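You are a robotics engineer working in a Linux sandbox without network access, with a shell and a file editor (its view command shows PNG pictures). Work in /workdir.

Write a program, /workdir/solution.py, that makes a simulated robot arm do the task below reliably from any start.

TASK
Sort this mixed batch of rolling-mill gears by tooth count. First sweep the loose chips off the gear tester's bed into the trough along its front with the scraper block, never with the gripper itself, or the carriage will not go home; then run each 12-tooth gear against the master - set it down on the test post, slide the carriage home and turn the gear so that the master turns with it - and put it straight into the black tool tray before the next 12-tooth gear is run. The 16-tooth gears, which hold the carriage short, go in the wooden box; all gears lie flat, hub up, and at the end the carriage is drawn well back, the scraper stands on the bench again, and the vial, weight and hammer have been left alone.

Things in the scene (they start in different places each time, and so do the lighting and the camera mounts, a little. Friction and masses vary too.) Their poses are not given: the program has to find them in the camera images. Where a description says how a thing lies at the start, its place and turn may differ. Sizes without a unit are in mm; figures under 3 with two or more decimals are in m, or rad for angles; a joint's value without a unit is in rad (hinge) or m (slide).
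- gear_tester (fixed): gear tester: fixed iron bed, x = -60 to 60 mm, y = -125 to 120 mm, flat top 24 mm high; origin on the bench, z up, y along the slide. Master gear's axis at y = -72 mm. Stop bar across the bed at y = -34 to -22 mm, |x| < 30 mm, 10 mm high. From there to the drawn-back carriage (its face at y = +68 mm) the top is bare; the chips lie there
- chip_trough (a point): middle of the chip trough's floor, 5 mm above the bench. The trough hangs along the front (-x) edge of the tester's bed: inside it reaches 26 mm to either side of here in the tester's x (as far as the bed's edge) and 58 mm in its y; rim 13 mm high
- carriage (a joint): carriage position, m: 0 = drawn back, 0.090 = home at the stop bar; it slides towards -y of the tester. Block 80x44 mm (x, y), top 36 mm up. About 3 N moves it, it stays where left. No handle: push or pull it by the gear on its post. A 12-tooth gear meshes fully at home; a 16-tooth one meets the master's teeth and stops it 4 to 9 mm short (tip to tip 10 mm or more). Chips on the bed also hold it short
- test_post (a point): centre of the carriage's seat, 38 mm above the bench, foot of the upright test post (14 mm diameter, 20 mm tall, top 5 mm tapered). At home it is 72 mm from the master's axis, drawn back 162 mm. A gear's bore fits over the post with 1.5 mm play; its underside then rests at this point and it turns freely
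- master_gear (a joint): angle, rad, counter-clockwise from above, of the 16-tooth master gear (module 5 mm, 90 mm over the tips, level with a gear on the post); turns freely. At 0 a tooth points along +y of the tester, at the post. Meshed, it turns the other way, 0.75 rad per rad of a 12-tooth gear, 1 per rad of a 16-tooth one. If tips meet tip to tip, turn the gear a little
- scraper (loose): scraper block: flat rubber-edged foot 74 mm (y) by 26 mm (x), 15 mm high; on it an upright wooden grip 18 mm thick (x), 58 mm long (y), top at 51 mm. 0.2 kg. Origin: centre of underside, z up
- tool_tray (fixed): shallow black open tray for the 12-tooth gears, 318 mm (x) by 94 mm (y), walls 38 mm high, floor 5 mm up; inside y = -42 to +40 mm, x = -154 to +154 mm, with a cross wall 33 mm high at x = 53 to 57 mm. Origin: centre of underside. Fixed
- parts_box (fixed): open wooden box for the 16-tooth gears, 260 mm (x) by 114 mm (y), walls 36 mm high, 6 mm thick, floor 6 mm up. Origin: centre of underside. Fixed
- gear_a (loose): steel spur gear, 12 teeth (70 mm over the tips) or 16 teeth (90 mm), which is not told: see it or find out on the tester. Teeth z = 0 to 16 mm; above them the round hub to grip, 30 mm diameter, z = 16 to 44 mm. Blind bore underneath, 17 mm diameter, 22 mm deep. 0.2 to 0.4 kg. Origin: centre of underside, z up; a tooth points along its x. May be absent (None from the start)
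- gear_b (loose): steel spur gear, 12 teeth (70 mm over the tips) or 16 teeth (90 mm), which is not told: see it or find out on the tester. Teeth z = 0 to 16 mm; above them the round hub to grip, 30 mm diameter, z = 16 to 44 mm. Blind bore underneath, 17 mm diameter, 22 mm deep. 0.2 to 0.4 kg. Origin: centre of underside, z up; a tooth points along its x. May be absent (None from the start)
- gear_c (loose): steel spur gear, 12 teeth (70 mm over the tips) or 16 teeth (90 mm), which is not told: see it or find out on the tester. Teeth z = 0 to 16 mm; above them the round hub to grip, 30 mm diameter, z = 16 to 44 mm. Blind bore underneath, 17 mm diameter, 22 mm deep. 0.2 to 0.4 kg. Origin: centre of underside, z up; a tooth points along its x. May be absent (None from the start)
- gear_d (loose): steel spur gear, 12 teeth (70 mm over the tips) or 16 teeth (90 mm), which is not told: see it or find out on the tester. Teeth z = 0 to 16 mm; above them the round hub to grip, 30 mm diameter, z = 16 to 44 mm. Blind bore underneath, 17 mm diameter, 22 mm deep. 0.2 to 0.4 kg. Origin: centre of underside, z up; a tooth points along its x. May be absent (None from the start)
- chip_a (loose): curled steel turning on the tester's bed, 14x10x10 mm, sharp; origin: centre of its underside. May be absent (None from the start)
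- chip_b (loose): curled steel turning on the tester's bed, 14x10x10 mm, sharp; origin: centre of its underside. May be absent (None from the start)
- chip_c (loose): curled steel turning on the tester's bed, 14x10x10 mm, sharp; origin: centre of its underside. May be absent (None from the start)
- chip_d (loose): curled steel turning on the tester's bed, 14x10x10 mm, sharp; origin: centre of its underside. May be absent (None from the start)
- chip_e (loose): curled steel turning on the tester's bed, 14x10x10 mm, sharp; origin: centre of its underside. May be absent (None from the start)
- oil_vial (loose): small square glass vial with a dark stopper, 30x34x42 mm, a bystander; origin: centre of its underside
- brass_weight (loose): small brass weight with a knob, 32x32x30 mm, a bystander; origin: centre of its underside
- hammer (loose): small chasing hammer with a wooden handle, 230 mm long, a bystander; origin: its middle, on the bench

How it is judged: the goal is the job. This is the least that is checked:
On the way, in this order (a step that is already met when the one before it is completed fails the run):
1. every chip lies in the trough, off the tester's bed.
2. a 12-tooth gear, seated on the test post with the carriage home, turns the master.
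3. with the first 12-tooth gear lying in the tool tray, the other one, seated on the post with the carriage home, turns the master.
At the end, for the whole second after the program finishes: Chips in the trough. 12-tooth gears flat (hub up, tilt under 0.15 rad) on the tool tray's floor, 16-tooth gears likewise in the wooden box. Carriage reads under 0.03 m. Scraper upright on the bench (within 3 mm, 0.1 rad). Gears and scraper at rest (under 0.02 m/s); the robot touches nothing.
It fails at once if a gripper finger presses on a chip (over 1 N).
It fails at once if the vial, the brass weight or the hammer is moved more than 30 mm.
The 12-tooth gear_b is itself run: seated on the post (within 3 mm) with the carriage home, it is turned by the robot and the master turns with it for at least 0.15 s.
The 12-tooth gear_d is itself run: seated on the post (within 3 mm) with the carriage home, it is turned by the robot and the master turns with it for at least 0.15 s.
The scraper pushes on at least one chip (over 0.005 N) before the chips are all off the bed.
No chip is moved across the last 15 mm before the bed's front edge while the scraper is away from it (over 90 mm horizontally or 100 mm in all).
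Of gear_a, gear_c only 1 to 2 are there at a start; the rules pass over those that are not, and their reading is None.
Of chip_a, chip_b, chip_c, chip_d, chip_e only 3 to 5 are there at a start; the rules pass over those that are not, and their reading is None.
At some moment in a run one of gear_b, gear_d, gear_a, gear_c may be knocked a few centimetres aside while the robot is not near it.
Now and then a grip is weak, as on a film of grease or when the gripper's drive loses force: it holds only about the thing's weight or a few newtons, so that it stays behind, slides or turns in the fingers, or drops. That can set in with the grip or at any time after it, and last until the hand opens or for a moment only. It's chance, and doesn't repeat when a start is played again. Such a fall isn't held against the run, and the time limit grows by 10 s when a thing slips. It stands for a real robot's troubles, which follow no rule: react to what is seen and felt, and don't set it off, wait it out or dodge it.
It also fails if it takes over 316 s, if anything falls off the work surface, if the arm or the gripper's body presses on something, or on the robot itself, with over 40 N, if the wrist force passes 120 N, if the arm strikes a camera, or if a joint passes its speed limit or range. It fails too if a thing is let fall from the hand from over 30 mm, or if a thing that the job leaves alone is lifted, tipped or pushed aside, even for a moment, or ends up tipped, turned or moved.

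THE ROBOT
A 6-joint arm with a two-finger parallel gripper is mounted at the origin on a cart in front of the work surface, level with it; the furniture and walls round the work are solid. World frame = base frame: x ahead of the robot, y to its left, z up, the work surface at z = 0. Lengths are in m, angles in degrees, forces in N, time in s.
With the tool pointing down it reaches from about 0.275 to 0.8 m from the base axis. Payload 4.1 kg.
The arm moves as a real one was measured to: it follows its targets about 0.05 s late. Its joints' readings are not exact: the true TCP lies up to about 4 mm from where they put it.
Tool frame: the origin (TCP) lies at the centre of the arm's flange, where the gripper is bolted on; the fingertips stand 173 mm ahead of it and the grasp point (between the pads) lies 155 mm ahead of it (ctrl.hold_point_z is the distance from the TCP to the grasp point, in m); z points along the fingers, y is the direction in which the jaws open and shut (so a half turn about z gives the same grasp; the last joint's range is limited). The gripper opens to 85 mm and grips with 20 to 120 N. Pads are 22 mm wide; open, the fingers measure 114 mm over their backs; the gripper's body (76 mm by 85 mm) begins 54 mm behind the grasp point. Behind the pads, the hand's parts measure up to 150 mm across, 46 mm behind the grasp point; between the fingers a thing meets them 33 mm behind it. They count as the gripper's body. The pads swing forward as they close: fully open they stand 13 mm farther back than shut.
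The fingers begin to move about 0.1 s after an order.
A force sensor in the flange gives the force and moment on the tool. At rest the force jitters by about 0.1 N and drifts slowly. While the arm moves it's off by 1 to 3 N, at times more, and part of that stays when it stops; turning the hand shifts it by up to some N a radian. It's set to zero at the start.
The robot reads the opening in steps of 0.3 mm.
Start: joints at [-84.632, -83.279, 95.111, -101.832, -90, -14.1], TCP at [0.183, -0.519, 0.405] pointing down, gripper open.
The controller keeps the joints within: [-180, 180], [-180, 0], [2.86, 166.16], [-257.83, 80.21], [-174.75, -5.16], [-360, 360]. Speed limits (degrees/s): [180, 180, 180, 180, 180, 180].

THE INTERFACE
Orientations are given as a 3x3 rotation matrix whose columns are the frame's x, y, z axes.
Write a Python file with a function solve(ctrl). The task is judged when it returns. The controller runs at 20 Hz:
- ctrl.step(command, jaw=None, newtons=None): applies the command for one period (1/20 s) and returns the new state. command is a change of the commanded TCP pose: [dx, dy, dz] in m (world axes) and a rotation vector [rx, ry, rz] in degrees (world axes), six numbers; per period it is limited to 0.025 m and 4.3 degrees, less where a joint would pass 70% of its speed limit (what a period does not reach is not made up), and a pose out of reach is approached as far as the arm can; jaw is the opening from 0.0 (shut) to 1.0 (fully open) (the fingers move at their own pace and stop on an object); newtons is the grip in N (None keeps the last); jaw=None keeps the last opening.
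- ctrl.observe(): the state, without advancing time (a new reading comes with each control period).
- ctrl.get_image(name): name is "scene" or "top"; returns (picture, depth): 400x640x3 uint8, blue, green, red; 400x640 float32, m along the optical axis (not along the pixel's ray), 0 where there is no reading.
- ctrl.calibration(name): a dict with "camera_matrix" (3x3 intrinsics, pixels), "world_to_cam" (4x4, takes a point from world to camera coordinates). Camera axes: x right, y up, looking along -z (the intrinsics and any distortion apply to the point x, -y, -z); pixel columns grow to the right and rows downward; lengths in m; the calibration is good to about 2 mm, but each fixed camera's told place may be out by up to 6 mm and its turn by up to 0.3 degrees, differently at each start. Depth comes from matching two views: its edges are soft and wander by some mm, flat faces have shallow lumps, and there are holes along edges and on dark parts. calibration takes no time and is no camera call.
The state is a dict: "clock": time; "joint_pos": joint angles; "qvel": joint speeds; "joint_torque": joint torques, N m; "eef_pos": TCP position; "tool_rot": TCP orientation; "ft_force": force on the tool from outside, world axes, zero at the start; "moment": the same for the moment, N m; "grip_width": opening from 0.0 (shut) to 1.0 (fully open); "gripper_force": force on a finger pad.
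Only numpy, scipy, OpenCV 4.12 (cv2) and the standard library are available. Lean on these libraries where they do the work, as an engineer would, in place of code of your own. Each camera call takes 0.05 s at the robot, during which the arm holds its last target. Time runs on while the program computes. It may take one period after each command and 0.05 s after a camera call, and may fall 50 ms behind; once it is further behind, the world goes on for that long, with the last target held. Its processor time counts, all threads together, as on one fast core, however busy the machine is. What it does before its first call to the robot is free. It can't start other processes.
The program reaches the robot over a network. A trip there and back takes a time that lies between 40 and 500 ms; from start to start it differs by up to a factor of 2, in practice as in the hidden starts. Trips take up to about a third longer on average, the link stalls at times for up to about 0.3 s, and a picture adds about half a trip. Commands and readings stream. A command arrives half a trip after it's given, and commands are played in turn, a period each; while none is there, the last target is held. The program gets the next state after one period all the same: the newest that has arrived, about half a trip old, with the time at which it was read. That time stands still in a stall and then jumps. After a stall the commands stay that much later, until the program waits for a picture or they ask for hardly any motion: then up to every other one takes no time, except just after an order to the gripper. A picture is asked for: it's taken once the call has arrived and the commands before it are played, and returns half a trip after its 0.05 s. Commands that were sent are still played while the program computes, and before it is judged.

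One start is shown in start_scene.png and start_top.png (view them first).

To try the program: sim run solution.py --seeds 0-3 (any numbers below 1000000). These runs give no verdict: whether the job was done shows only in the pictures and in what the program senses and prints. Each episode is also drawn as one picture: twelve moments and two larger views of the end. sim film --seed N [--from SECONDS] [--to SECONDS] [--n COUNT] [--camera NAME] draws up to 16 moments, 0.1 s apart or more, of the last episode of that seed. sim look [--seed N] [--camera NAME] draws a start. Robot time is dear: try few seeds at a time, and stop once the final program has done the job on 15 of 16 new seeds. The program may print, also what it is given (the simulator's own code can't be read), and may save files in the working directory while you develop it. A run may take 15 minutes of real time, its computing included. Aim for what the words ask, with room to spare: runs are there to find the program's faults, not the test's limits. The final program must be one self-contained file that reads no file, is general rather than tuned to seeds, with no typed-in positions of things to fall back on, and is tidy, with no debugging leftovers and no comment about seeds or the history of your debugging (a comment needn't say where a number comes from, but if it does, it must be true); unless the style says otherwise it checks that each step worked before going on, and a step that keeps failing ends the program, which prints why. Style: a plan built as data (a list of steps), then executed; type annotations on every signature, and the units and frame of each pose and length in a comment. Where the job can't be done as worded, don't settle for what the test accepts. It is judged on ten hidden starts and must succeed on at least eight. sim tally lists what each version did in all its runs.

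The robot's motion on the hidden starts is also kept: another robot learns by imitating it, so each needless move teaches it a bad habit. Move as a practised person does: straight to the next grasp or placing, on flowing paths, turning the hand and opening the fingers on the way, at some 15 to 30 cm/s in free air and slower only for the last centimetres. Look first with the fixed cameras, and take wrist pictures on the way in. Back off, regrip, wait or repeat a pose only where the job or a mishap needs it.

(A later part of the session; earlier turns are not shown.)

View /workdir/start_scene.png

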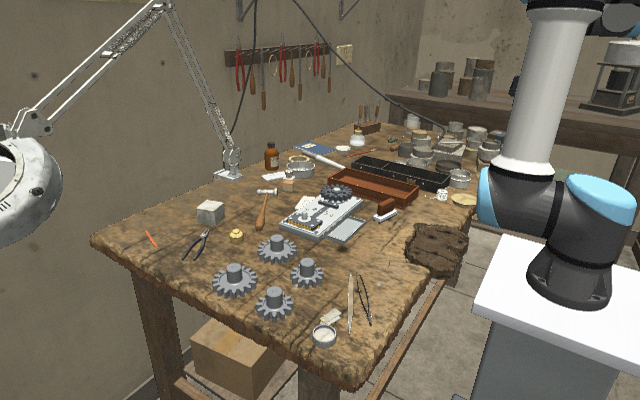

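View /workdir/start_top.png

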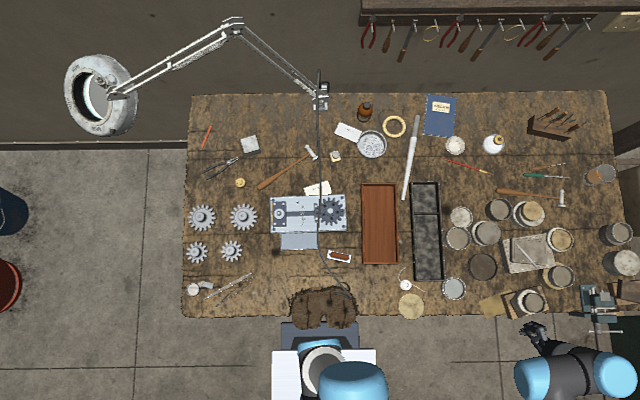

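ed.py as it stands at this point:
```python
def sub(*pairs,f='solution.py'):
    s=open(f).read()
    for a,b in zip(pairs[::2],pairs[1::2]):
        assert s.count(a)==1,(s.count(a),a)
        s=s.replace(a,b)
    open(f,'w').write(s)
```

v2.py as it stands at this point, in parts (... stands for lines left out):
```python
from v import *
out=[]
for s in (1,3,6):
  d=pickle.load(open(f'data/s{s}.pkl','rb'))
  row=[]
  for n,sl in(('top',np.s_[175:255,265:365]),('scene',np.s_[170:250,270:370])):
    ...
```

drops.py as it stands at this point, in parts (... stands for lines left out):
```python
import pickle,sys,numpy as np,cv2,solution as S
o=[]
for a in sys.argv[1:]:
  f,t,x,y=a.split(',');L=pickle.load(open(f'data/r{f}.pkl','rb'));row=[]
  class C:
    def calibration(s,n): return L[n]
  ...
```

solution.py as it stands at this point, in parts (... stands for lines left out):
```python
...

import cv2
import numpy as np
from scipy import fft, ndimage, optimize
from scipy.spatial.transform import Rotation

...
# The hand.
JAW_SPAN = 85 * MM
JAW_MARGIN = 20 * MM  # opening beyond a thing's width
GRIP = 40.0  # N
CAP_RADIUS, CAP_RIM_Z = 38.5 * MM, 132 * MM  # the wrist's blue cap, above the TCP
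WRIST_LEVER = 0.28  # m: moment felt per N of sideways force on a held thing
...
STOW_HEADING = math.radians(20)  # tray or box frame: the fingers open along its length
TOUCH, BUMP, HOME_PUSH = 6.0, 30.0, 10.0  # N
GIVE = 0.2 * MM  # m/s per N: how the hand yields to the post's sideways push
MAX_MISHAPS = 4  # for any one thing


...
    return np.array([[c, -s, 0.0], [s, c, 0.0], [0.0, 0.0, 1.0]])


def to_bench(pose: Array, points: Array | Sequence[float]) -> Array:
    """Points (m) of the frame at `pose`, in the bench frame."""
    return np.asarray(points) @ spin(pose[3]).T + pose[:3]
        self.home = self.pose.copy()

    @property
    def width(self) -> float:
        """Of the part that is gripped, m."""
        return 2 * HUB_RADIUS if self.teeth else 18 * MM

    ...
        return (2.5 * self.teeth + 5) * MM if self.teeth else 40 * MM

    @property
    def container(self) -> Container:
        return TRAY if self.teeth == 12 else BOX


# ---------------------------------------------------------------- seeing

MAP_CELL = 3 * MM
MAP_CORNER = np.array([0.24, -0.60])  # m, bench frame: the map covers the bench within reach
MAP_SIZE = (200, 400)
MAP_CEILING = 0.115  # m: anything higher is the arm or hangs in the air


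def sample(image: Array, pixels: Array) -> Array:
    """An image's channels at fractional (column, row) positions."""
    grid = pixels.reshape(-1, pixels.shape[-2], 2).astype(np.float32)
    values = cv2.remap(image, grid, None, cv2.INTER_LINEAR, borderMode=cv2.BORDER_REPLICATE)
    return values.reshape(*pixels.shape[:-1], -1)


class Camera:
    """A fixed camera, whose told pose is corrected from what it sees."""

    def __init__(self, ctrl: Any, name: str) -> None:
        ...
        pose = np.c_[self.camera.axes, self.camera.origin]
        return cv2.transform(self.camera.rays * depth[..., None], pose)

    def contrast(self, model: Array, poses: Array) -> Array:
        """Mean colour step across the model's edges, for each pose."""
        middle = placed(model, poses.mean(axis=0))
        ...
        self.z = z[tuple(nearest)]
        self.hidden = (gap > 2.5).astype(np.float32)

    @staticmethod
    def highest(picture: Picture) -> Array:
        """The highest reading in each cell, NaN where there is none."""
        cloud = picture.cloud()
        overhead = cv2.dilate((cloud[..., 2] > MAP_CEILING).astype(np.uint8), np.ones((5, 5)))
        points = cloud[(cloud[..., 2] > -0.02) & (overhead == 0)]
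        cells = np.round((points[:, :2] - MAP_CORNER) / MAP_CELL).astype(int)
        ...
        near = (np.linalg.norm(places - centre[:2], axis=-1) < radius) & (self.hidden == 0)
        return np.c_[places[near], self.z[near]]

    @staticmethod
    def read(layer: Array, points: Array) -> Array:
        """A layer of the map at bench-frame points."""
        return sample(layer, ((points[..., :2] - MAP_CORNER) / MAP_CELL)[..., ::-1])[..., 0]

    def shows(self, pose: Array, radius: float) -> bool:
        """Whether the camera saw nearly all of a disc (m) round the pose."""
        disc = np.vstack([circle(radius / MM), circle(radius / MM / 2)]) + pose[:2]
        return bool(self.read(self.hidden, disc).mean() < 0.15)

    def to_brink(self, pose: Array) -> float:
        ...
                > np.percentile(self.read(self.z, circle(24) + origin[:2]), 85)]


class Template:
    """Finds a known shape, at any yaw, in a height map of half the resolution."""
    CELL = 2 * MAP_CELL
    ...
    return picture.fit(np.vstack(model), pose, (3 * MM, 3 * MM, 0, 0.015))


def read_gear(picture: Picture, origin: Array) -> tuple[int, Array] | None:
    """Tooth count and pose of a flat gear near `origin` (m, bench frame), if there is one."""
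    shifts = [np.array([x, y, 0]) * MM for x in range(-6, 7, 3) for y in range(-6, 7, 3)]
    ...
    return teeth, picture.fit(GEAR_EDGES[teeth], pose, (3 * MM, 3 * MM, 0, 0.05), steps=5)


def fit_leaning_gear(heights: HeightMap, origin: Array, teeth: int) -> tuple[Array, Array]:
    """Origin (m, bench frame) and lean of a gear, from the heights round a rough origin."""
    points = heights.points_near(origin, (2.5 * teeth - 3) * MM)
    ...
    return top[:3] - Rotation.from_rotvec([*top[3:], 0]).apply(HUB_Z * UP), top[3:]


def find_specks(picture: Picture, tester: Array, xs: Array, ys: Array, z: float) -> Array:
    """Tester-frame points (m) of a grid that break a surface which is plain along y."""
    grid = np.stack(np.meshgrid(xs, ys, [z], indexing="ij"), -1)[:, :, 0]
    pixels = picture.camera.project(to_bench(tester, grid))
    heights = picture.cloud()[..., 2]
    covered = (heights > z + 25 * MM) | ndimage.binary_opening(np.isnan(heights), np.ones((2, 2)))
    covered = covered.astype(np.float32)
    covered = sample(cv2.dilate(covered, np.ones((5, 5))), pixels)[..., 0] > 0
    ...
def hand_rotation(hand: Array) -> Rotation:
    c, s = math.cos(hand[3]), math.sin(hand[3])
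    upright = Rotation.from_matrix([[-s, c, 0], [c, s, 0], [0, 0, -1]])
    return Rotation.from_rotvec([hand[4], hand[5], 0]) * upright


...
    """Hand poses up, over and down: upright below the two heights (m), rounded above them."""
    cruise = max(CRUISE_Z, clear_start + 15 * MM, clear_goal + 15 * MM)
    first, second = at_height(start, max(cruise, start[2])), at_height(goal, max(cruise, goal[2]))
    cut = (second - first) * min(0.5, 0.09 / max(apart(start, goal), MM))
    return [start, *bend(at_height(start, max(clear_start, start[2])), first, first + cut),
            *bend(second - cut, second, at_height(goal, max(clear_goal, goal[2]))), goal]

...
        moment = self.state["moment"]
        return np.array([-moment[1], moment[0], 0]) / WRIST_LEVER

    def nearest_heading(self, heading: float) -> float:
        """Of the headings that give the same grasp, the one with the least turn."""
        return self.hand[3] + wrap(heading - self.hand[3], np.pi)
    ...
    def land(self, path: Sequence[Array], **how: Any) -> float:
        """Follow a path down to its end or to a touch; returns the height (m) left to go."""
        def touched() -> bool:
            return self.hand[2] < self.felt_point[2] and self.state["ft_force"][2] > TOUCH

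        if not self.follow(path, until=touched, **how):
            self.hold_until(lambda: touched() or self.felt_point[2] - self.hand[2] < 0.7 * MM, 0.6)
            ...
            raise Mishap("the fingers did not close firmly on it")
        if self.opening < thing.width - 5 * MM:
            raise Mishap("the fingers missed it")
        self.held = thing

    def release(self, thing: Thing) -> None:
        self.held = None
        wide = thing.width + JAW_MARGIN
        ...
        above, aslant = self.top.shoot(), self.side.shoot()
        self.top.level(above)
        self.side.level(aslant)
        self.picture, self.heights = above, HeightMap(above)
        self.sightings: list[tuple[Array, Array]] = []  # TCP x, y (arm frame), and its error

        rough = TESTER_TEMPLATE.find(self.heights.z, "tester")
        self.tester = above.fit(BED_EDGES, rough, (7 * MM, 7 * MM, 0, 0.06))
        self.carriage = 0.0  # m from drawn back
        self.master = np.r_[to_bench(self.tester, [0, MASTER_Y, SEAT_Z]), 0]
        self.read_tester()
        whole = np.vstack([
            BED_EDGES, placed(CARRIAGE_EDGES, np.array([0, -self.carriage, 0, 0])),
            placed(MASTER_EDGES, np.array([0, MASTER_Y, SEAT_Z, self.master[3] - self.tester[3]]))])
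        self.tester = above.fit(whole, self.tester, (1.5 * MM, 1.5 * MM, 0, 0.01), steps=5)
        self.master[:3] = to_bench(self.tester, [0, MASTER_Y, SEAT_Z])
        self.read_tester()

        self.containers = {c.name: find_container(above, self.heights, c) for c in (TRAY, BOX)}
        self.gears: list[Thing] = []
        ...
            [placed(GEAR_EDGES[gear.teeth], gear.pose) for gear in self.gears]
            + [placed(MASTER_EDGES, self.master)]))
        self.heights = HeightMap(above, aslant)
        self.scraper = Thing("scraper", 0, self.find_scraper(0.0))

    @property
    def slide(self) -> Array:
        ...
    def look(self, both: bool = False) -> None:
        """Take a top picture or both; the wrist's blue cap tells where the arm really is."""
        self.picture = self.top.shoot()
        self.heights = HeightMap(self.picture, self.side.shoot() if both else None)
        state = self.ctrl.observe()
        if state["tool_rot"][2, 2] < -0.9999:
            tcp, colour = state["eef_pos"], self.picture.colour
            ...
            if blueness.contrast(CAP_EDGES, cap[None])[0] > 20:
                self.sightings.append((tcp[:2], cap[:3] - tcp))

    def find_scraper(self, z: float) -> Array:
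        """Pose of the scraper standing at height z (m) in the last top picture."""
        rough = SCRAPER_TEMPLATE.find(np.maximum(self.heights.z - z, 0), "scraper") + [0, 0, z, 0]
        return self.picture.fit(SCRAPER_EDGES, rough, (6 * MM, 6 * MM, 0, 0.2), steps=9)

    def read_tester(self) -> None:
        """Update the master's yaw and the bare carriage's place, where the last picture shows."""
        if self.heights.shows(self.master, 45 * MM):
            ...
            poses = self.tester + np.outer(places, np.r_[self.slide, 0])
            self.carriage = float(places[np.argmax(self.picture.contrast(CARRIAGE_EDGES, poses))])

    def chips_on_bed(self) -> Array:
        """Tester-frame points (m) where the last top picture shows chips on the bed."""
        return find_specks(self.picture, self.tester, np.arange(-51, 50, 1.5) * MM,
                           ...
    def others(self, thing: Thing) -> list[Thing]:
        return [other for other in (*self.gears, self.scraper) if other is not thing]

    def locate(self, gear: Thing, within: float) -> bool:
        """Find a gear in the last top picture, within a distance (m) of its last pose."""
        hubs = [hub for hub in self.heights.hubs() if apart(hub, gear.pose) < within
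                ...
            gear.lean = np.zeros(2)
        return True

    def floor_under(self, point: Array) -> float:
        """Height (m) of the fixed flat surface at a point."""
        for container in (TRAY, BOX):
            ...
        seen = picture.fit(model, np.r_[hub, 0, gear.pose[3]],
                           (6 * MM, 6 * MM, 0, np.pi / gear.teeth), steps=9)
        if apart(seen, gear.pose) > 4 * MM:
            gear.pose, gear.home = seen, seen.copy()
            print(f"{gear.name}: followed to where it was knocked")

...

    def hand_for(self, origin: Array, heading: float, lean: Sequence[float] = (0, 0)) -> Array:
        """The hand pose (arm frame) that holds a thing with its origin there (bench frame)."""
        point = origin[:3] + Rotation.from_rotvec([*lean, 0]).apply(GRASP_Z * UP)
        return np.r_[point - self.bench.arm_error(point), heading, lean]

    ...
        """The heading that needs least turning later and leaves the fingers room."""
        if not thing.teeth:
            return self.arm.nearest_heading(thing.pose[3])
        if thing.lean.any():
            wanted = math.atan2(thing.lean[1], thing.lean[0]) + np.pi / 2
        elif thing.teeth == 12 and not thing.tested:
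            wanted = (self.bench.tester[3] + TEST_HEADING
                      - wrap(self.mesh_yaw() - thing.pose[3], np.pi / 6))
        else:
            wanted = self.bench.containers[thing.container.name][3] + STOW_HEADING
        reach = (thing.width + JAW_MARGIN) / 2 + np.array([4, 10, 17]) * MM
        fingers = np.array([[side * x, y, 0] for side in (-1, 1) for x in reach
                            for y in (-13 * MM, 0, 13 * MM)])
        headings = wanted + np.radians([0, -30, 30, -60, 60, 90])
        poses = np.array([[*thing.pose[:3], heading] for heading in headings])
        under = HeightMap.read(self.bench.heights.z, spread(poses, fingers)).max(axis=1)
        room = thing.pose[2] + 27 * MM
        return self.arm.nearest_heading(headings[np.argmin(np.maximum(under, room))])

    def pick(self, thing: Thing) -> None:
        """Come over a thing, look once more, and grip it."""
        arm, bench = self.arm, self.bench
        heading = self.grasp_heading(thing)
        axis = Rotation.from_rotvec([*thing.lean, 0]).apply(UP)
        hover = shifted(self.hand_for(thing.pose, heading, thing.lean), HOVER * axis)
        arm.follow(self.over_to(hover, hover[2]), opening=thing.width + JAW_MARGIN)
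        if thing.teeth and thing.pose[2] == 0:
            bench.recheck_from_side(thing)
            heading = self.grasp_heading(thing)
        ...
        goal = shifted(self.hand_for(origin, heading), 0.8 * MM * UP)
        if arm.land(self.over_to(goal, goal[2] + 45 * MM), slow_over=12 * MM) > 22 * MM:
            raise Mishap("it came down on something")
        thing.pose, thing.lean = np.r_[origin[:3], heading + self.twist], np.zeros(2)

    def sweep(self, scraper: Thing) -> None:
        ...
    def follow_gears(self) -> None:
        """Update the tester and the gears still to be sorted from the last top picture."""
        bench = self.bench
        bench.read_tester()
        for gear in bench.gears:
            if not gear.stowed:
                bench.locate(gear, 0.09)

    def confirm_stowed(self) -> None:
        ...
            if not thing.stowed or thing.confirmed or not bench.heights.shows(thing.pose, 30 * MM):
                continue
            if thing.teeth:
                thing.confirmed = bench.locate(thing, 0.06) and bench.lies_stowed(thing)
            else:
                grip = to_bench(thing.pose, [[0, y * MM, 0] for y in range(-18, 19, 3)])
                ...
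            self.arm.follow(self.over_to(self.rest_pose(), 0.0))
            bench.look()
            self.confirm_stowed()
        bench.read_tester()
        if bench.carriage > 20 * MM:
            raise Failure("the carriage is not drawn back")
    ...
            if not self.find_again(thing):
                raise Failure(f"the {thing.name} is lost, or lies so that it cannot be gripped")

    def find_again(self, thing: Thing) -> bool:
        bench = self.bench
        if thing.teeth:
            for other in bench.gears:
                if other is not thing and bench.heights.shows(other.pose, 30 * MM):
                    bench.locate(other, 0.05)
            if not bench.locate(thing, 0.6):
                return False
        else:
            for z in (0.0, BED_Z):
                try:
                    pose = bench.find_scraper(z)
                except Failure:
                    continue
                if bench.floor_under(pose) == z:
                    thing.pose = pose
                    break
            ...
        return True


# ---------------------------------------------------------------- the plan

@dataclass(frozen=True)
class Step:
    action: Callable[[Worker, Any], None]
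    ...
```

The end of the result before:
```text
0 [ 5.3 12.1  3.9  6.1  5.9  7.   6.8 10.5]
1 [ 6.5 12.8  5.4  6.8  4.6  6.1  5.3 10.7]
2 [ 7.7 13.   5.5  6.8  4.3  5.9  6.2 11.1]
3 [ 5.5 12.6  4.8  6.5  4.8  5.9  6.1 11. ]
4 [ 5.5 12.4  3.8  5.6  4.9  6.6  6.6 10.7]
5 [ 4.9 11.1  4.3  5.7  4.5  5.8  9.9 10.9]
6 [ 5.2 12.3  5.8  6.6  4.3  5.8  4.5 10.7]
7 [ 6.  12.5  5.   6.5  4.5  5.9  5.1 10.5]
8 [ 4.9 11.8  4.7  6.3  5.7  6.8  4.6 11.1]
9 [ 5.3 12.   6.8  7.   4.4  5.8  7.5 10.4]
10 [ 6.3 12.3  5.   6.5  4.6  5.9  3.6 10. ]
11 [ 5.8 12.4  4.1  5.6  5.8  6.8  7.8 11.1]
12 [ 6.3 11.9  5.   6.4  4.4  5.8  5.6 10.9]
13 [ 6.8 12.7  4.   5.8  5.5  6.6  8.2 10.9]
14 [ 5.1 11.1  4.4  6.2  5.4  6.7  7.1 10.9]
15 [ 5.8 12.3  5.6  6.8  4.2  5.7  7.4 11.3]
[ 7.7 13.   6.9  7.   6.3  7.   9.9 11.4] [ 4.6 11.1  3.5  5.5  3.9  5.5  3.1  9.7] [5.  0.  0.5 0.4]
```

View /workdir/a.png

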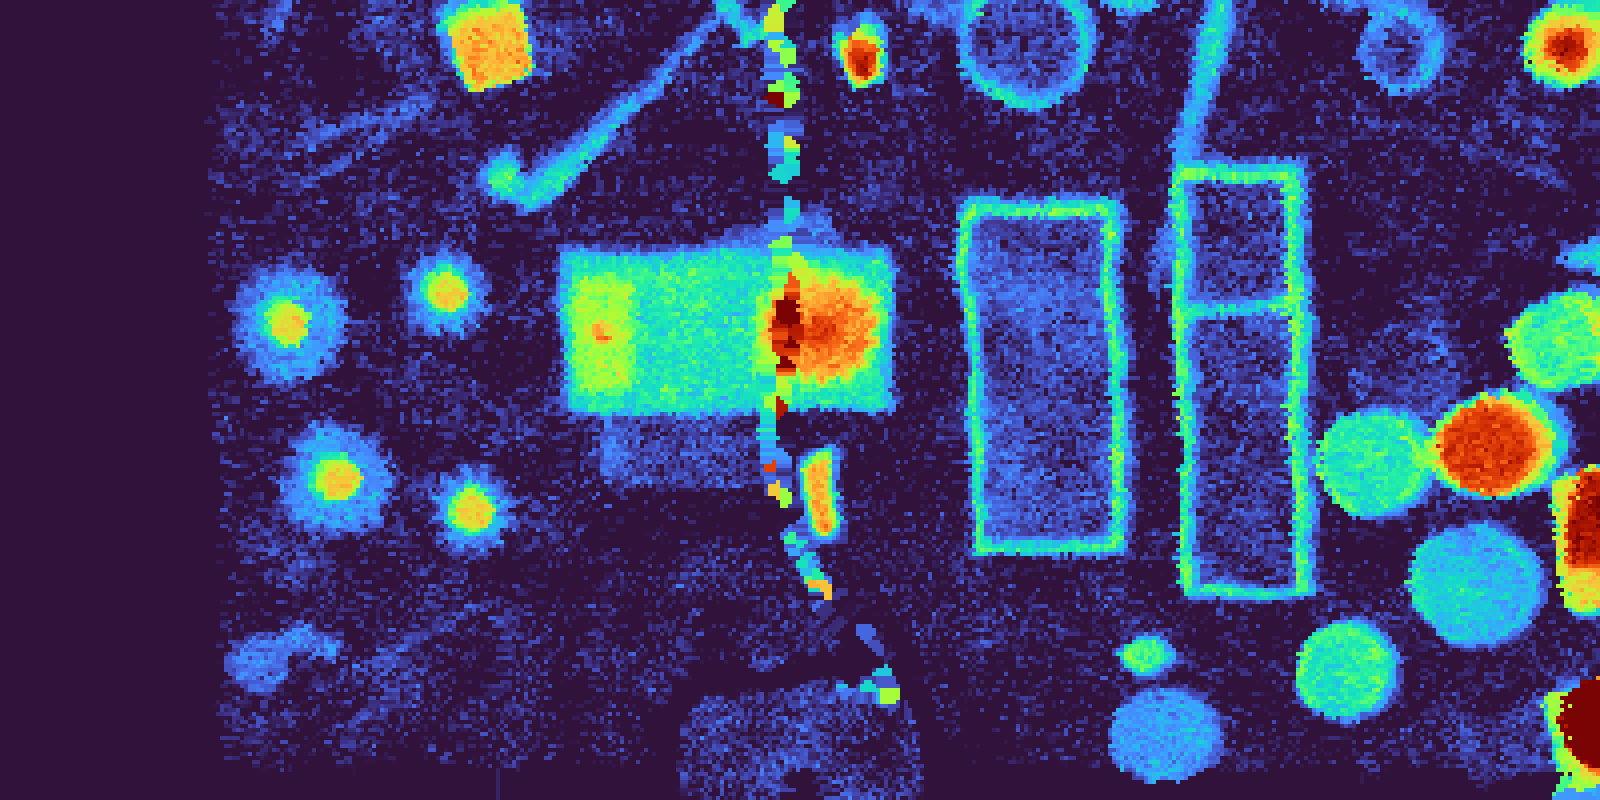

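```bash
cd /workdir; cat > p.py <<'E'
from ed import sub
import re
s=open('solution.py').read()
def between(a,b): 
    i=s.index(a); return s[i:s.index(b,i)]
sub(
# ---- clean points
'''    def contrast(self, model''','''    def blocked(self, ceiling: float) -> Array:
        """Pixels at or beside something above a height (m), or a patch without readings."""
        z = self.cloud()[..., 2]
        patches = ndimage.binary_opening(np.isnan(z), np.ones((2, 2)))
        return cv2.dilate(((z > ceiling) | patches).astype(np.uint8), np.ones((5, 5))) > 0

    def points(self) -> Array:
        """The sound bench-frame points (m) on the bench and on what lies there."""
        cloud = self.cloud()
        points = cloud[(cloud[..., 2] > -0.02) & ~self.blocked(MAP_CEILING)]
        cells = (points[:, :2] - MAP_CORNER) / MAP_CELL
        return points[((cells >= 0) & (cells < np.array(MAP_SIZE) - 1)).all(axis=1)]

    def contrast(self, model''',
between('        cloud = picture.cloud()\n        overhead','    @staticmethod\n    def read'),
'''        points = picture.points()
        cells = np.round((points[:, :2] - MAP_CORNER) / MAP_CELL).astype(int)
        z = np.full(math.prod(MAP_SIZE), np.nan, np.float32)
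        np.fmax.at(z, np.ravel_multi_index(cells.T, MAP_SIZE), points[:, 2])
        return z.reshape(MAP_SIZE)

''',
between('    heights = picture.cloud()[..., 2]\n    covered','    grey = '),
'''    covered = sample(picture.blocked(z + 25 * MM).astype(np.float32), pixels)[..., 0] > 0
''',
'''        grid = pixels''' if False else '''    grid = pixels.reshape(-1, pixels.shape[-2], 2).astype(np.float32)
''','''    grid = pixels.reshape(-1, pixels.shape[-2], 2).astype(np.float32)
''',
# ---- templates
between('class Template:','def read_gear'),
'''def ridges(z: Array) -> Array:
    """How far thin walls stand above their surroundings in a height map, up to a cap; m."""
    z = cv2.GaussianBlur(z, (0, 0), 0.8)
    return np.minimum(cv2.morphologyEx(z, cv2.MORPH_TOPHAT, np.ones((9, 9))), 16 * MM)


class Template:
    """Finds a known shape, at any yaw, in a height map or in a feature of it."""
    CELL = 2 * MAP_CELL
    SIZE = (MAP_SIZE[0] // 2, MAP_SIZE[1] // 2)

    def __init__(self, shape: Shape, yaws: Array,
                 feature: Callable[[Array], Array] = np.asarray) -> None:
        self.yaws, self.feature = yaws, feature
        drawn = [self.draw(shape, yaw) for yaw in yaws]
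        values = np.array([cv2.pyrDown(feature(image)) for image in drawn])
        masks = np.array([cv2.dilate(np.sign(image), np.ones((7, 7)))[::2, ::2] for image in drawn])
        self.area = masks.sum(axis=(1, 2), keepdims=True)
        self.energy = (masks * values ** 2).sum(axis=(1, 2), keepdims=True)
        self.values = fft.rfft2(fft.ifftshift(masks * values, axes=(1, 2))).conj()
        self.masks = fft.rfft2(fft.ifftshift(masks, axes=(1, 2))).conj()

    @staticmethod
    def draw(shape: Shape, yaw: float) -> Array:
        """The shape's heights in the middle of a map."""
        image = np.zeros(MAP_SIZE, np.float32)
        for outline, z in shape:
            cells = outline @ spin(yaw)[:2, :2].T / MAP_CELL + np.array(MAP_SIZE) / 2
            cv2.fillPoly(image, [np.round(cells[:, ::-1] * 16).astype(np.int32)], z, shift=4)
        return cv2.GaussianBlur(image, (5, 5), 0.8)

    def candidates(self, heights: HeightMap, count: int) -> list[Array]:
        """The rough bench-frame poses, well apart, at which the shape fits best."""
        z = cv2.pyrDown(self.feature(heights.z))
        spectrum = fft.rfft2(z * z) * self.masks - 2 * fft.rfft2(z) * self.values
        error = (fft.irfft2(spectrum, self.SIZE) + self.energy) / self.area
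        least, poses = error.min(axis=0), []
        for _ in range(count):
            column, row = cv2.minMaxLoc(least)[2]
            yaw = self.yaws[np.argmin(error[:, row, column])]
            poses.append(np.r_[MAP_CORNER + np.array([row, column]) * self.CELL, 0, yaw])
            cv2.circle(least, (column, row), 4, 1.0, -1)
        return poses


TESTER_TEMPLATE = Template(TESTER_SHAPE, np.radians(np.arange(0, 360, 5)))
SCRAPER_TEMPLATE = Template(SCRAPER_SHAPE, np.radians(np.arange(0, 180, 10)))
CONTAINER_TEMPLATES = {TRAY.name: Template(TRAY.shape, np.radians(np.arange(0, 360, 3)), ridges),
                       BOX.name: Template(BOX.shape, np.radians(np.arange(0, 180, 3)), ridges)}


def find_by_edges(picture: Picture, model: Array, rough: list[Array], turn: float,
                  name: str) -> Array:
    """Of some rough poses, good to a turn (rad), the refined one whose edges show best."""
    poses = [picture.fit(model, pose, (8 * MM, 8 * MM, 0, turn), steps=9) for pose in rough]
    contrasts = [picture.contrast(model, pose[None])[0] for pose in poses]
    if max(contrasts) < 45:
        raise Failure(f"the {name} is not to be seen")
    return poses[np.argmax(contrasts)]


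def find_container(picture: Picture, heights: HeightMap, container: Container) -> Array:
    """Bench-frame pose of the tray or the box: by its walls' ridges, then their shaded faces."""
    ridge = ridges(heights.z)

    def score(poses: Array) -> Array:
        return heights.read(ridge, spread(poses, container.walls[:, :3])).mean(axis=1)

    poses = np.array([best_pose(score, rough, (6 * MM, 6 * MM, 0, 0.04), steps=5)
                      for rough in CONTAINER_TEMPLATES[container.name].candidates(heights, 3)])
    if score(poses).max() < 12 * MM:
        raise Failure(f"the {container.name} is not to be seen")
    pose = poses[np.argmax(score(poses))]
    eye = to_local(pose, picture.camera.origin)
    model = []
    for outline, foot_z, outward in ((container.shape[0][0], 0.0, 1),
                                     (container.hollow, container.floor_z, -1)):
        foot = edges(outline, foot_z, 5 * MM)
        facing = outward * np.cross(eye - foot[:, :3], foot[:, 3:])[:, 2] > 0
        model += [foot[facing], edges(outline, container.wall_z, 5 * MM)[facing]]
    return picture.fit(np.vstack(model), pose, (3.5 * MM, 3.5 * MM, 0, 0.015))


''',
# ---- solid fit
between('def fit_leaning_gear','def find_specks'),
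'''def fit_solid(thing: Thing, points: Array) -> tuple[Array, Rotation, float]:
    """Origin (m) and attitude at which a thing best meets bench-frame points; the share it meets."""
    points = points[::len(points) // 400 + 1].astype(float)
    middle = points.mean(axis=0)

    def misfit(guess: Array) -> Array:
        local = Rotation.from_rotvec(guess[3:]).apply(points - guess[:3], inverse=True)
        return thing.outside(local + 22 * MM * UP)

    along = np.linalg.eigh(np.cov(points[:, :2].T))[1][:, 1]
    yaw = Rotation.from_rotvec(UP * (math.atan2(along[1], along[0]) - np.pi / 2))
    leans = [tilt * spin(turn)[0] for tilt in (0.4, 1.9) for turn in np.arange(4) * np.pi / 2]
    fits = [optimize.least_squares(
        misfit, np.r_[middle, (yaw * Rotation.from_rotvec(lean)).as_rotvec()], loss="cauchy",
        f_scale=2.5 * MM, x_scale=[MM] * 3 + [0.04] * 3, max_nfev=25, ftol=1e-3) for lean in leans]
    best = min(fits, key=lambda fit: fit.cost)
    attitude = Rotation.from_rotvec(best.x[3:])
    share = float(np.mean(abs(best.fun) < 4 * MM))
    return best.x[:3] - attitude.apply(22 * MM * UP), attitude, share


''',
'''    @property
    def container(self) -> Container:
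        return TRAY if self.teeth == 12 else BOX
''','''    @property
    def container(self) -> Container:
        return TRAY if self.teeth == 12 else BOX

    @property
    def model(self) -> Array:
        return GEAR_EDGES[self.teeth] if self.teeth else SCRAPER_EDGES

    def outside(self, points: Array) -> Array:
        """How far own-frame points lie outside the thing (inside is negative), m."""
        if self.teeth:
            across = np.hypot(points[:, :1], points[:, 1:2])
            parts = (([self.radius - 4 * MM], TEETH_Z), ([HUB_RADIUS], HUB_Z))
        else:
            across = abs(points[:, :2])
            parts = tuple((outline[2], z) for outline, z in SCRAPER_SHAPE)
        beyond = np.array([np.c_[across - half, abs(points[:, 2] - z / 2) - z / 2]
                           for half, z in parts])
        return (np.linalg.norm(np.maximum(beyond, 0), axis=2)
                + np.minimum(beyond.max(axis=2), 0)).min(axis=0)
''',
'''        rough = TESTER_TEMPLATE.find(self.heights.z, "tester")
        self.tester = above.fit(BED_EDGES, rough, (7 * MM, 7 * MM, 0, 0.06))
''','''        rough = TESTER_TEMPLATE.candidates(self.heights, 1)
        self.tester = find_by_edges(above, BED_EDGES, rough, 0.06, "tester")
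''',
'''        self.scraper = Thing("scraper", 0, self.find_scraper(0.0))
''','''        rough = SCRAPER_TEMPLATE.candidates(self.heights, 3)
        self.scraper = Thing("scraper", 0, find_by_edges(above, SCRAPER_EDGES, rough, 0.2, "scraper"))

        fixed = cv2.medianBlur(self.heights.z, 3)
        for thing in (self.scraper, *self.gears):
            outline = circle(thing.radius / MM + 6) if thing.teeth else rectangle(-20, 20, -44, 44)
            corners = (outline @ spin(thing.pose[3])[:2, :2].T + thing.pose[:2] - MAP_CORNER)
            cv2.fillPoly(fixed, [np.round(corners[:, ::-1] / MAP_CELL).astype(np.int32)], 0.0)
        self.fixed = cv2.dilate(np.maximum(fixed, 0), np.ones((5, 5)))  # heights of what stays put
''',
'''        self.picture, self.heights = above, HeightMap(above)
''','''        self.picture, self.heights = above, HeightMap(above)
        self.aslant = aslant  # the side picture of the last look with both cameras
''',
'''        self.heights = HeightMap(self.picture, self.side.shoot() if both else None)
''','''        self.aslant = self.side.shoot() if both else self.aslant
        self.heights = HeightMap(self.picture, self.aslant if both else None)
''',
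between('    def find_scraper','    def read_tester'),'',
between('    def locate(self','    def floor_under'),
'''    def track(self, gear: Thing, within: float) -> bool:
        """Find a flat gear in the last top picture, within a distance (m) of its last pose."""
        hubs = [hub for hub in self.heights.hubs() if apart(hub, gear.pose) < within
                and all(apart(hub, other.pose) > 25 * MM for other in self.others(gear))]
        for hub in sorted(hubs, key=lambda hub: apart(hub, gear.pose)):
            floor = self.floor_under(hub)
            if abs(hub[2] - floor) < 6 * MM and self.heights.shows(hub, 28 * MM):
                seen = read_gear(self.picture, np.r_[hub[:2], floor])
                if seen and seen[0] == gear.teeth:
                    gear.lies_at(seen[1])
                    return True
        return False

    def search(self, thing: Thing) -> bool:
        """Find a thing, however it has fallen, among what is new in the last two pictures."""
        points = np.vstack([self.picture.points(), self.aslant.points()])
        points = points[points[:, 2] > 8 * MM]
        cells = np.round((points[:, :2] - MAP_CORNER) / MAP_CELL).astype(int)
        points = points[points[:, 2] > self.fixed[tuple(cells.T)] + 6 * MM]
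        for other in self.others(thing):
            points = points[other.outside(to_local(other.pose, points)) > 7 * MM]
        for _ in range(3):
            if len(points) < 80:
                break
            tree = spatial.KDTree(points)
            core = points[np.argmax(tree.query_ball_point(points, 25 * MM, return_length=True))]
            near = np.linalg.norm(points - core, axis=1) < 55 * MM
            if near.sum() >= 80:
                origin, attitude, share = fit_solid(thing, points[near])
                if share > 0.7:
                    self.adopt(thing, origin, attitude)
                    return True
            points = points[~near]
        return False

    def adopt(self, thing: Thing, origin: Array, attitude: Rotation) -> None:
        """Refine by its edges where a thing was found (m, bench frame), and note it."""
        axis = attitude.apply(UP)
        tilt = math.acos(np.clip(axis[2], -1, 1))
        if tilt > MAX_LEAN:
            raise Failure(f"the {thing.name} has fallen on its side")
        lean = np.cross(UP, axis)[:2] / np.sinc(tilt / np.pi)
        yaw = (leaning(lean).inv() * attitude).as_rotvec()[2]
        floor = SEAT_Z if self.on_post(origin) else self.floor_under(origin)
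        if tilt < 0.15 and abs(origin[2] - floor) < 4 * MM:
            origin, lean = np.r_[origin[:2] + 20 * MM * axis[:2], floor], np.zeros(2)
        trials = []
        for turn in yaw + np.linspace(-1, 1, 15) * (np.pi / thing.teeth if thing.teeth else 0.2):
            model = placed(thing.model, np.array([0, 0, 0, turn]))
            model = leaning(lean).apply(model.reshape(-1, 3)).reshape(-1, 6)
            pose = self.picture.fit(model, np.r_[origin, 0], (3 * MM, 3 * MM, 0, 0), steps=5)
            trials.append((self.picture.contrast(model, pose[None])[0], *pose[:3], turn))
        thing.lies_at(np.array(max(trials)[1:]), lean)

''',
'''    @property
    def width(self)''','''    def lies_at(self, pose: Array, lean: Sequence[float] = (0.0, 0.0)) -> None:
        self.pose, self.lean = pose.copy(), np.array(lean)
        if self.on_bench:
            self.home = pose.copy()

    @property
    def on_bench(self) -> bool:
        """Whether it stands flat on the bare bench."""
        return self.pose[2] == 0 and not self.lean.any()

    @property
    def width(self)''',
'''def to_bench(pose''','''def leaning(lean: Sequence[float]) -> Rotation:
    """The rotation for the x and y of a rotation vector."""
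    return Rotation.from_rotvec([lean[0], lean[1], 0])


def to_bench(pose''',
'return Rotation.from_rotvec([hand[4], hand[5], 0]) * upright','return leaning(hand[4:]) * upright',
'Rotation.from_rotvec([*lean, 0]).apply(GRASP_Z * UP)','leaning(lean).apply(GRASP_Z * UP)',
'Rotation.from_rotvec([*thing.lean, 0]).apply(UP)','leaning(thing.lean).apply(UP)',
'ndimage, optimize','ndimage, optimize, spatial',
'MAX_MISHAPS = 4','MAX_LEAN = math.radians(45)  # at which a fallen thing is still gripped\nMAX_MISHAPS = 5',
'gear.pose, gear.home = seen, seen.copy()','gear.lies_at(seen)',
'if thing.teeth and thing.pose[2] == 0:','if thing.teeth and thing.on_bench:',
'thing.pose, thing.lean = np.r_[origin[:3], heading + self.twist], np.zeros(2)','thing.lies_at(np.r_[origin[:3], heading + self.twist])',
'bench.locate(gear, 0.09)','bench.track(gear, 0.09)','bench.locate(thing, 0.06)','bench.track(thing, 0.09)',
between('    def find_again','\n\n# ---------------------------------------------------------------- the plan'),
'''    def find_again(self, thing: Thing) -> bool:
        """Update a thing, and what its fall may have moved, from the last two pictures."""
        bench = self.bench
        for other in bench.gears:
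            if other is not thing and bench.heights.shows(other.pose, 30 * MM):
                bench.track(other, 0.04)
        if not ((thing.teeth and bench.track(thing, 0.2)) or bench.search(thing)):
            return False
        if apart(thing.pose, bench.seat(bench.carriage)) > 0.1:
            bench.read_carriage()
        bench.read_master()
        if thing.teeth == 16 or thing.tested:
            thing.stowed = thing.confirmed = bench.lies_stowed(thing)
        return True
''',
between('    def read_tester','    def chips_on_bed'),
'''    def read_master(self) -> None:
        """Update the master's yaw, if the last top picture shows it."""
        if self.heights.shows(self.master, 45 * MM, share=0.6):
            self.master = self.picture.fit_yaw(MASTER_EDGES, self.master, 16)

    def read_carriage(self) -> None:
        """Update the bare carriage's position, if the last top picture shows it."""
        if self.heights.shows(self.seat(self.carriage), 40 * MM):
            places = np.arange(0, STROKE + MM, 0.5 * MM)
            poses = self.tester + np.outer(places, np.r_[self.slide, 0])
            self.carriage = float(places[np.argmax(self.picture.contrast(CARRIAGE_EDGES, poses))])

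''',
'''    def shows(self, pose: Array, radius: float) -> bool:
        """Whether the camera saw nearly all of a disc (m) round the pose."""''','''    def shows(self, pose: Array, radius: float, share: float = 0.85) -> bool:
        """Whether that share of a disc (m) round the pose was in sight."""''',
'mean() < 0.15)','mean() < 1 - share)',
'''        self.read_tester()
        whole''','''        self.read_master()
        self.read_carriage()
        whole''',
'''        self.read_tester()

''','''        self.read_master()
        self.read_carriage()

''',
'''        bench.read_tester()
        for gear''','''        bench.read_master()
        bench.read_carriage()
        for gear''',
'''        bench.read_tester()
        if bench.carriage''','''        bench.read_carriage()
        if bench.carriage''',
# ---- motion fixes
'''            return self.hand[2] < self.felt_point[2] and self.state["ft_force"][2] > TOUCH
''','''            over_goal = np.linalg.norm(self.hand[:3] - path[-1][:3]) < 60 * MM
            return over_goal and self.hand[2] < self.felt_point[2] and self.borne()
''',
'''    def nearest_heading''','''    def borne(self) -> bool:
        """Whether something bears the hand or its load from below."""
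        return bool(self.state["ft_force"][2] > TOUCH)

    def nearest_heading''',
'''        self.held = thing

''','''        if self.borne():
            self.back_to_reading()
        self.held = thing

''',
'''    cut = (second - first)''','''    first[4:] = 0  # a leaning hand rights itself as it rises
    cut = (second - first)''',
'bend(at_height(start, max(clear_start, start[2])), first','bend(at_height(first, max(clear_start, start[2])), first',
between('        if thing.lean.any():\n            wanted','    def pick('),
'''        if thing.teeth == 12 and not thing.tested:
            wanted = (self.bench.tester[3] + TEST_HEADING
                      - wrap(self.mesh_yaw() - thing.pose[3], np.pi / 6))
        else:
            wanted = self.bench.containers[thing.container.name][3] + STOW_HEADING
        headings = wanted + np.radians([0, -30, 30, -60, 60, 90])
        hands = spread(np.c_[np.zeros((len(headings), 3)), headings], HAND_OUTLINE + GRASP_Z * UP)
        hands = hands @ leaning(thing.lean).as_matrix().T + thing.pose[:3]
        ground = HeightMap.read(cv2.blur(self.bench.heights.z, (2, 2)), hands)
        clash = np.maximum((ground - hands[..., 2]).max(axis=1), 4 * MM)
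        return self.arm.nearest_heading(headings[np.argmin(clash)])

''',
'''GRIP = 40.0''','''HAND_OUTLINE = np.array([  # m from the grasp point, x along the jaws: the open fingers' undersides
    [side * x, y, z] for side in (-1, 1) for y in (-13, 0, 13)
    for x, z in ((29, -17), (35, -17), (42, -17), (55, 18), (75, 46))]) * MM
GRIP = 40.0''',
)
E
python3 p.py
cat > off5.py <<'E'
import pickle,glob,time
import solution as S, numpy as np, cv2
from solution import *
np.set_printoptions(precision=1,suppress=True,linewidth=220)
k=np.array([1e3,1e3,1e3,57.3])
class C:
    def __init__(s,d): s.d=d
    def calibration(s,n): return s.d[n+'_cal']
    def get_image(s,n): return s.d[n][K]
for s in range(16):
  d=pickle.load(open(f'data/s{s}.pkl','rb'));P=[];M=[]
  for K in range(4):
    t=time.process_time();b=Bench(C(d));t=time.process_time()-t
    P.append(np.r_[b.tester,b.containers['tool tray'],b.containers['wooden box'],b.scraper.pose].reshape(4,4)[:,:2]-b.tester[:2])
    r=ridges(HeightMap(b.picture).z);m=[]
    for c in(TRAY,BOX):
      sc=lambda poses:HeightMap.read(r,spread(poses,c.walls[:,:3])).mean(1)
      m+=[sc(best_pose(sc,x,(.006,.006,0,.04),5)[None])[0]*1e3 for x in CONTAINER_TEMPLATES[c.name].candidates(HeightMap(b.picture),3)]
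    m+=[b.picture.contrast(SCRAPER_EDGES,b.picture.fit(SCRAPER_EDGES,x,(.008,.008,0,.2),9)[None])[0] for x in SCRAPER_TEMPLATE.candidates(b.heights,3)]+[b.picture.contrast(BED_EDGES,b.tester[None])[0]]
    M.append(m)
  M=np.array(M);print(s,f'{t:.2f}',round(np.ptp(P,axis=0).max()*1e3,1),np.where([1,0,0,1,0,0,1,0,0,1],M.min(0),M.max(0)),round(wrap(b.containers['tool tray'][3],6.283)*57,1),[(round(g.pose[1]*1e3),round(b.heights.to_brink(g.pose)*1e3)) for g in b.gears])
E
python3 off5.py
cat > off6.py <<'E'
import pickle,sys,time,numpy as np,cv2
from solution import *
import solution as S
np.set_printoptions(precision=1,suppress=True,linewidth=220)
o=[];_f=S.fit_solid
def ff(t,p):
    r=_f(t,p);print('    fit',len(p),r[0]*1e3,np.degrees(np.arccos(r[1].apply(UP)[2])).round(),round(r[2],2));return r
S.fit_solid=ff
for a in sys.argv[1:]:
  f,t,N,x,y,*gone=a.split(',');L=pickle.load(open(f'data/r{f}.pkl','rb'));T=0
  class C:
    def calibration(s,n): return L[n]
    def get_image(s,n): s.p=min((p for p in L['pics'] if p[0]==n),key=lambda p:abs(p[1]['clock']-T));return s.p[3]
    def observe(s): return s.p[1]
  b=Bench(C());T=float(t)+.2;b.look(True)
  if N=='0': g=b.scraper
  else: g=min((g for g in b.gears if g.teeth==int(N)),key=lambda g:apart(g.pose,[float(x)/1e3,float(y)/1e3]))
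  for q in b.gears:
    if q is not g: b.track(q,.04) or (b.heights.shows(q.pose,.03) and b.track(q,1))
  t0=time.process_time()
  try: r=b.search(g)
  except Failure as e: r=e
  print(a,r,g.pose*[1e3,1e3,1e3,57.3],np.degrees(g.lean),round(time.process_time()-t0,2));row=[]
  for pic in(b.picture,b.aslant):
    u,v=pic.camera.project(g.pose[:3]+.02*UP).astype(int)
    im=cv2.resize(pic.colour[v-25:v+25,u-26:u+27].astype(np.uint8),None,fx=6,fy=6,interpolation=cv2.INTER_CUBIC)
    for q in pic.camera.project(leaning(g.lean).apply(g.model[:,:3]@spin(g.pose[3]).T)+g.pose[:3]): cv2.circle(im,tuple(np.round((q-[u-26,v-25]+.5)*6-.5).astype(int)),1,(0,0,255),-1)
    row.append(im)
  o.append(np.hstack(row))
while len(o)%3:o.append(0*o[0])
cv2.imwrite('a.png',np.vstack([np.hstack(o[i:i+3]) for i in range(0,len(o),3)]))
E
python3 off6.py 21850,25.1,16,474,392 21850,34.6,16,474,392 42066,18.1,16,532,373 42066,48.5,12,470,225 42066,32.7,12,470,225 47403,16.4,12,548,361 47403,28.1,12,548,361 47403,67.2,16,461,273 34654,17.9,16,442,380
```

View /workdir/a.png

```text
Traceback (most recent call last):
  File "/workdir/off5.py", line 13, in <module>
    t=time.process_time();b=Bench(C(d));t=time.process_time()-t
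                            ~~~~~^^^^^^
  File "/workdir/solution.py", line 791, in __init__
    self.containers = {c.name: find_container(above, self.heights, c) for c in (TRAY, BOX)}
                               ~~~~~~~~~~~~~~^^^^^^^^^^^^^^^^^^^^^^^^
  File "/workdir/solution.py", line 514, in find_container
    raise Failure(f"the {container.name} is not to be seen")
solution.Failure: the wooden box is not to be seen
Traceback (most recent call last):
  File "/workdir/off6.py", line 15, in <module>
    b=Bench(C());T=float(t)+.2;b.look(True)
  File "/workdir/solution.py", line 791, in __init__
    self.containers = {c.name: find_container(above, self.heights, c) for c in (TRAY, BOX)}
                               ~~~~~~~~~~~~~~^^^^^^^^^^^^^^^^^^^^^^^^
  File "/workdir/solution.py", line 514, in find_container
    raise Failure(f"the {container.name} is not to be seen")
solution.Failure: the wooden box is not to be seen
```

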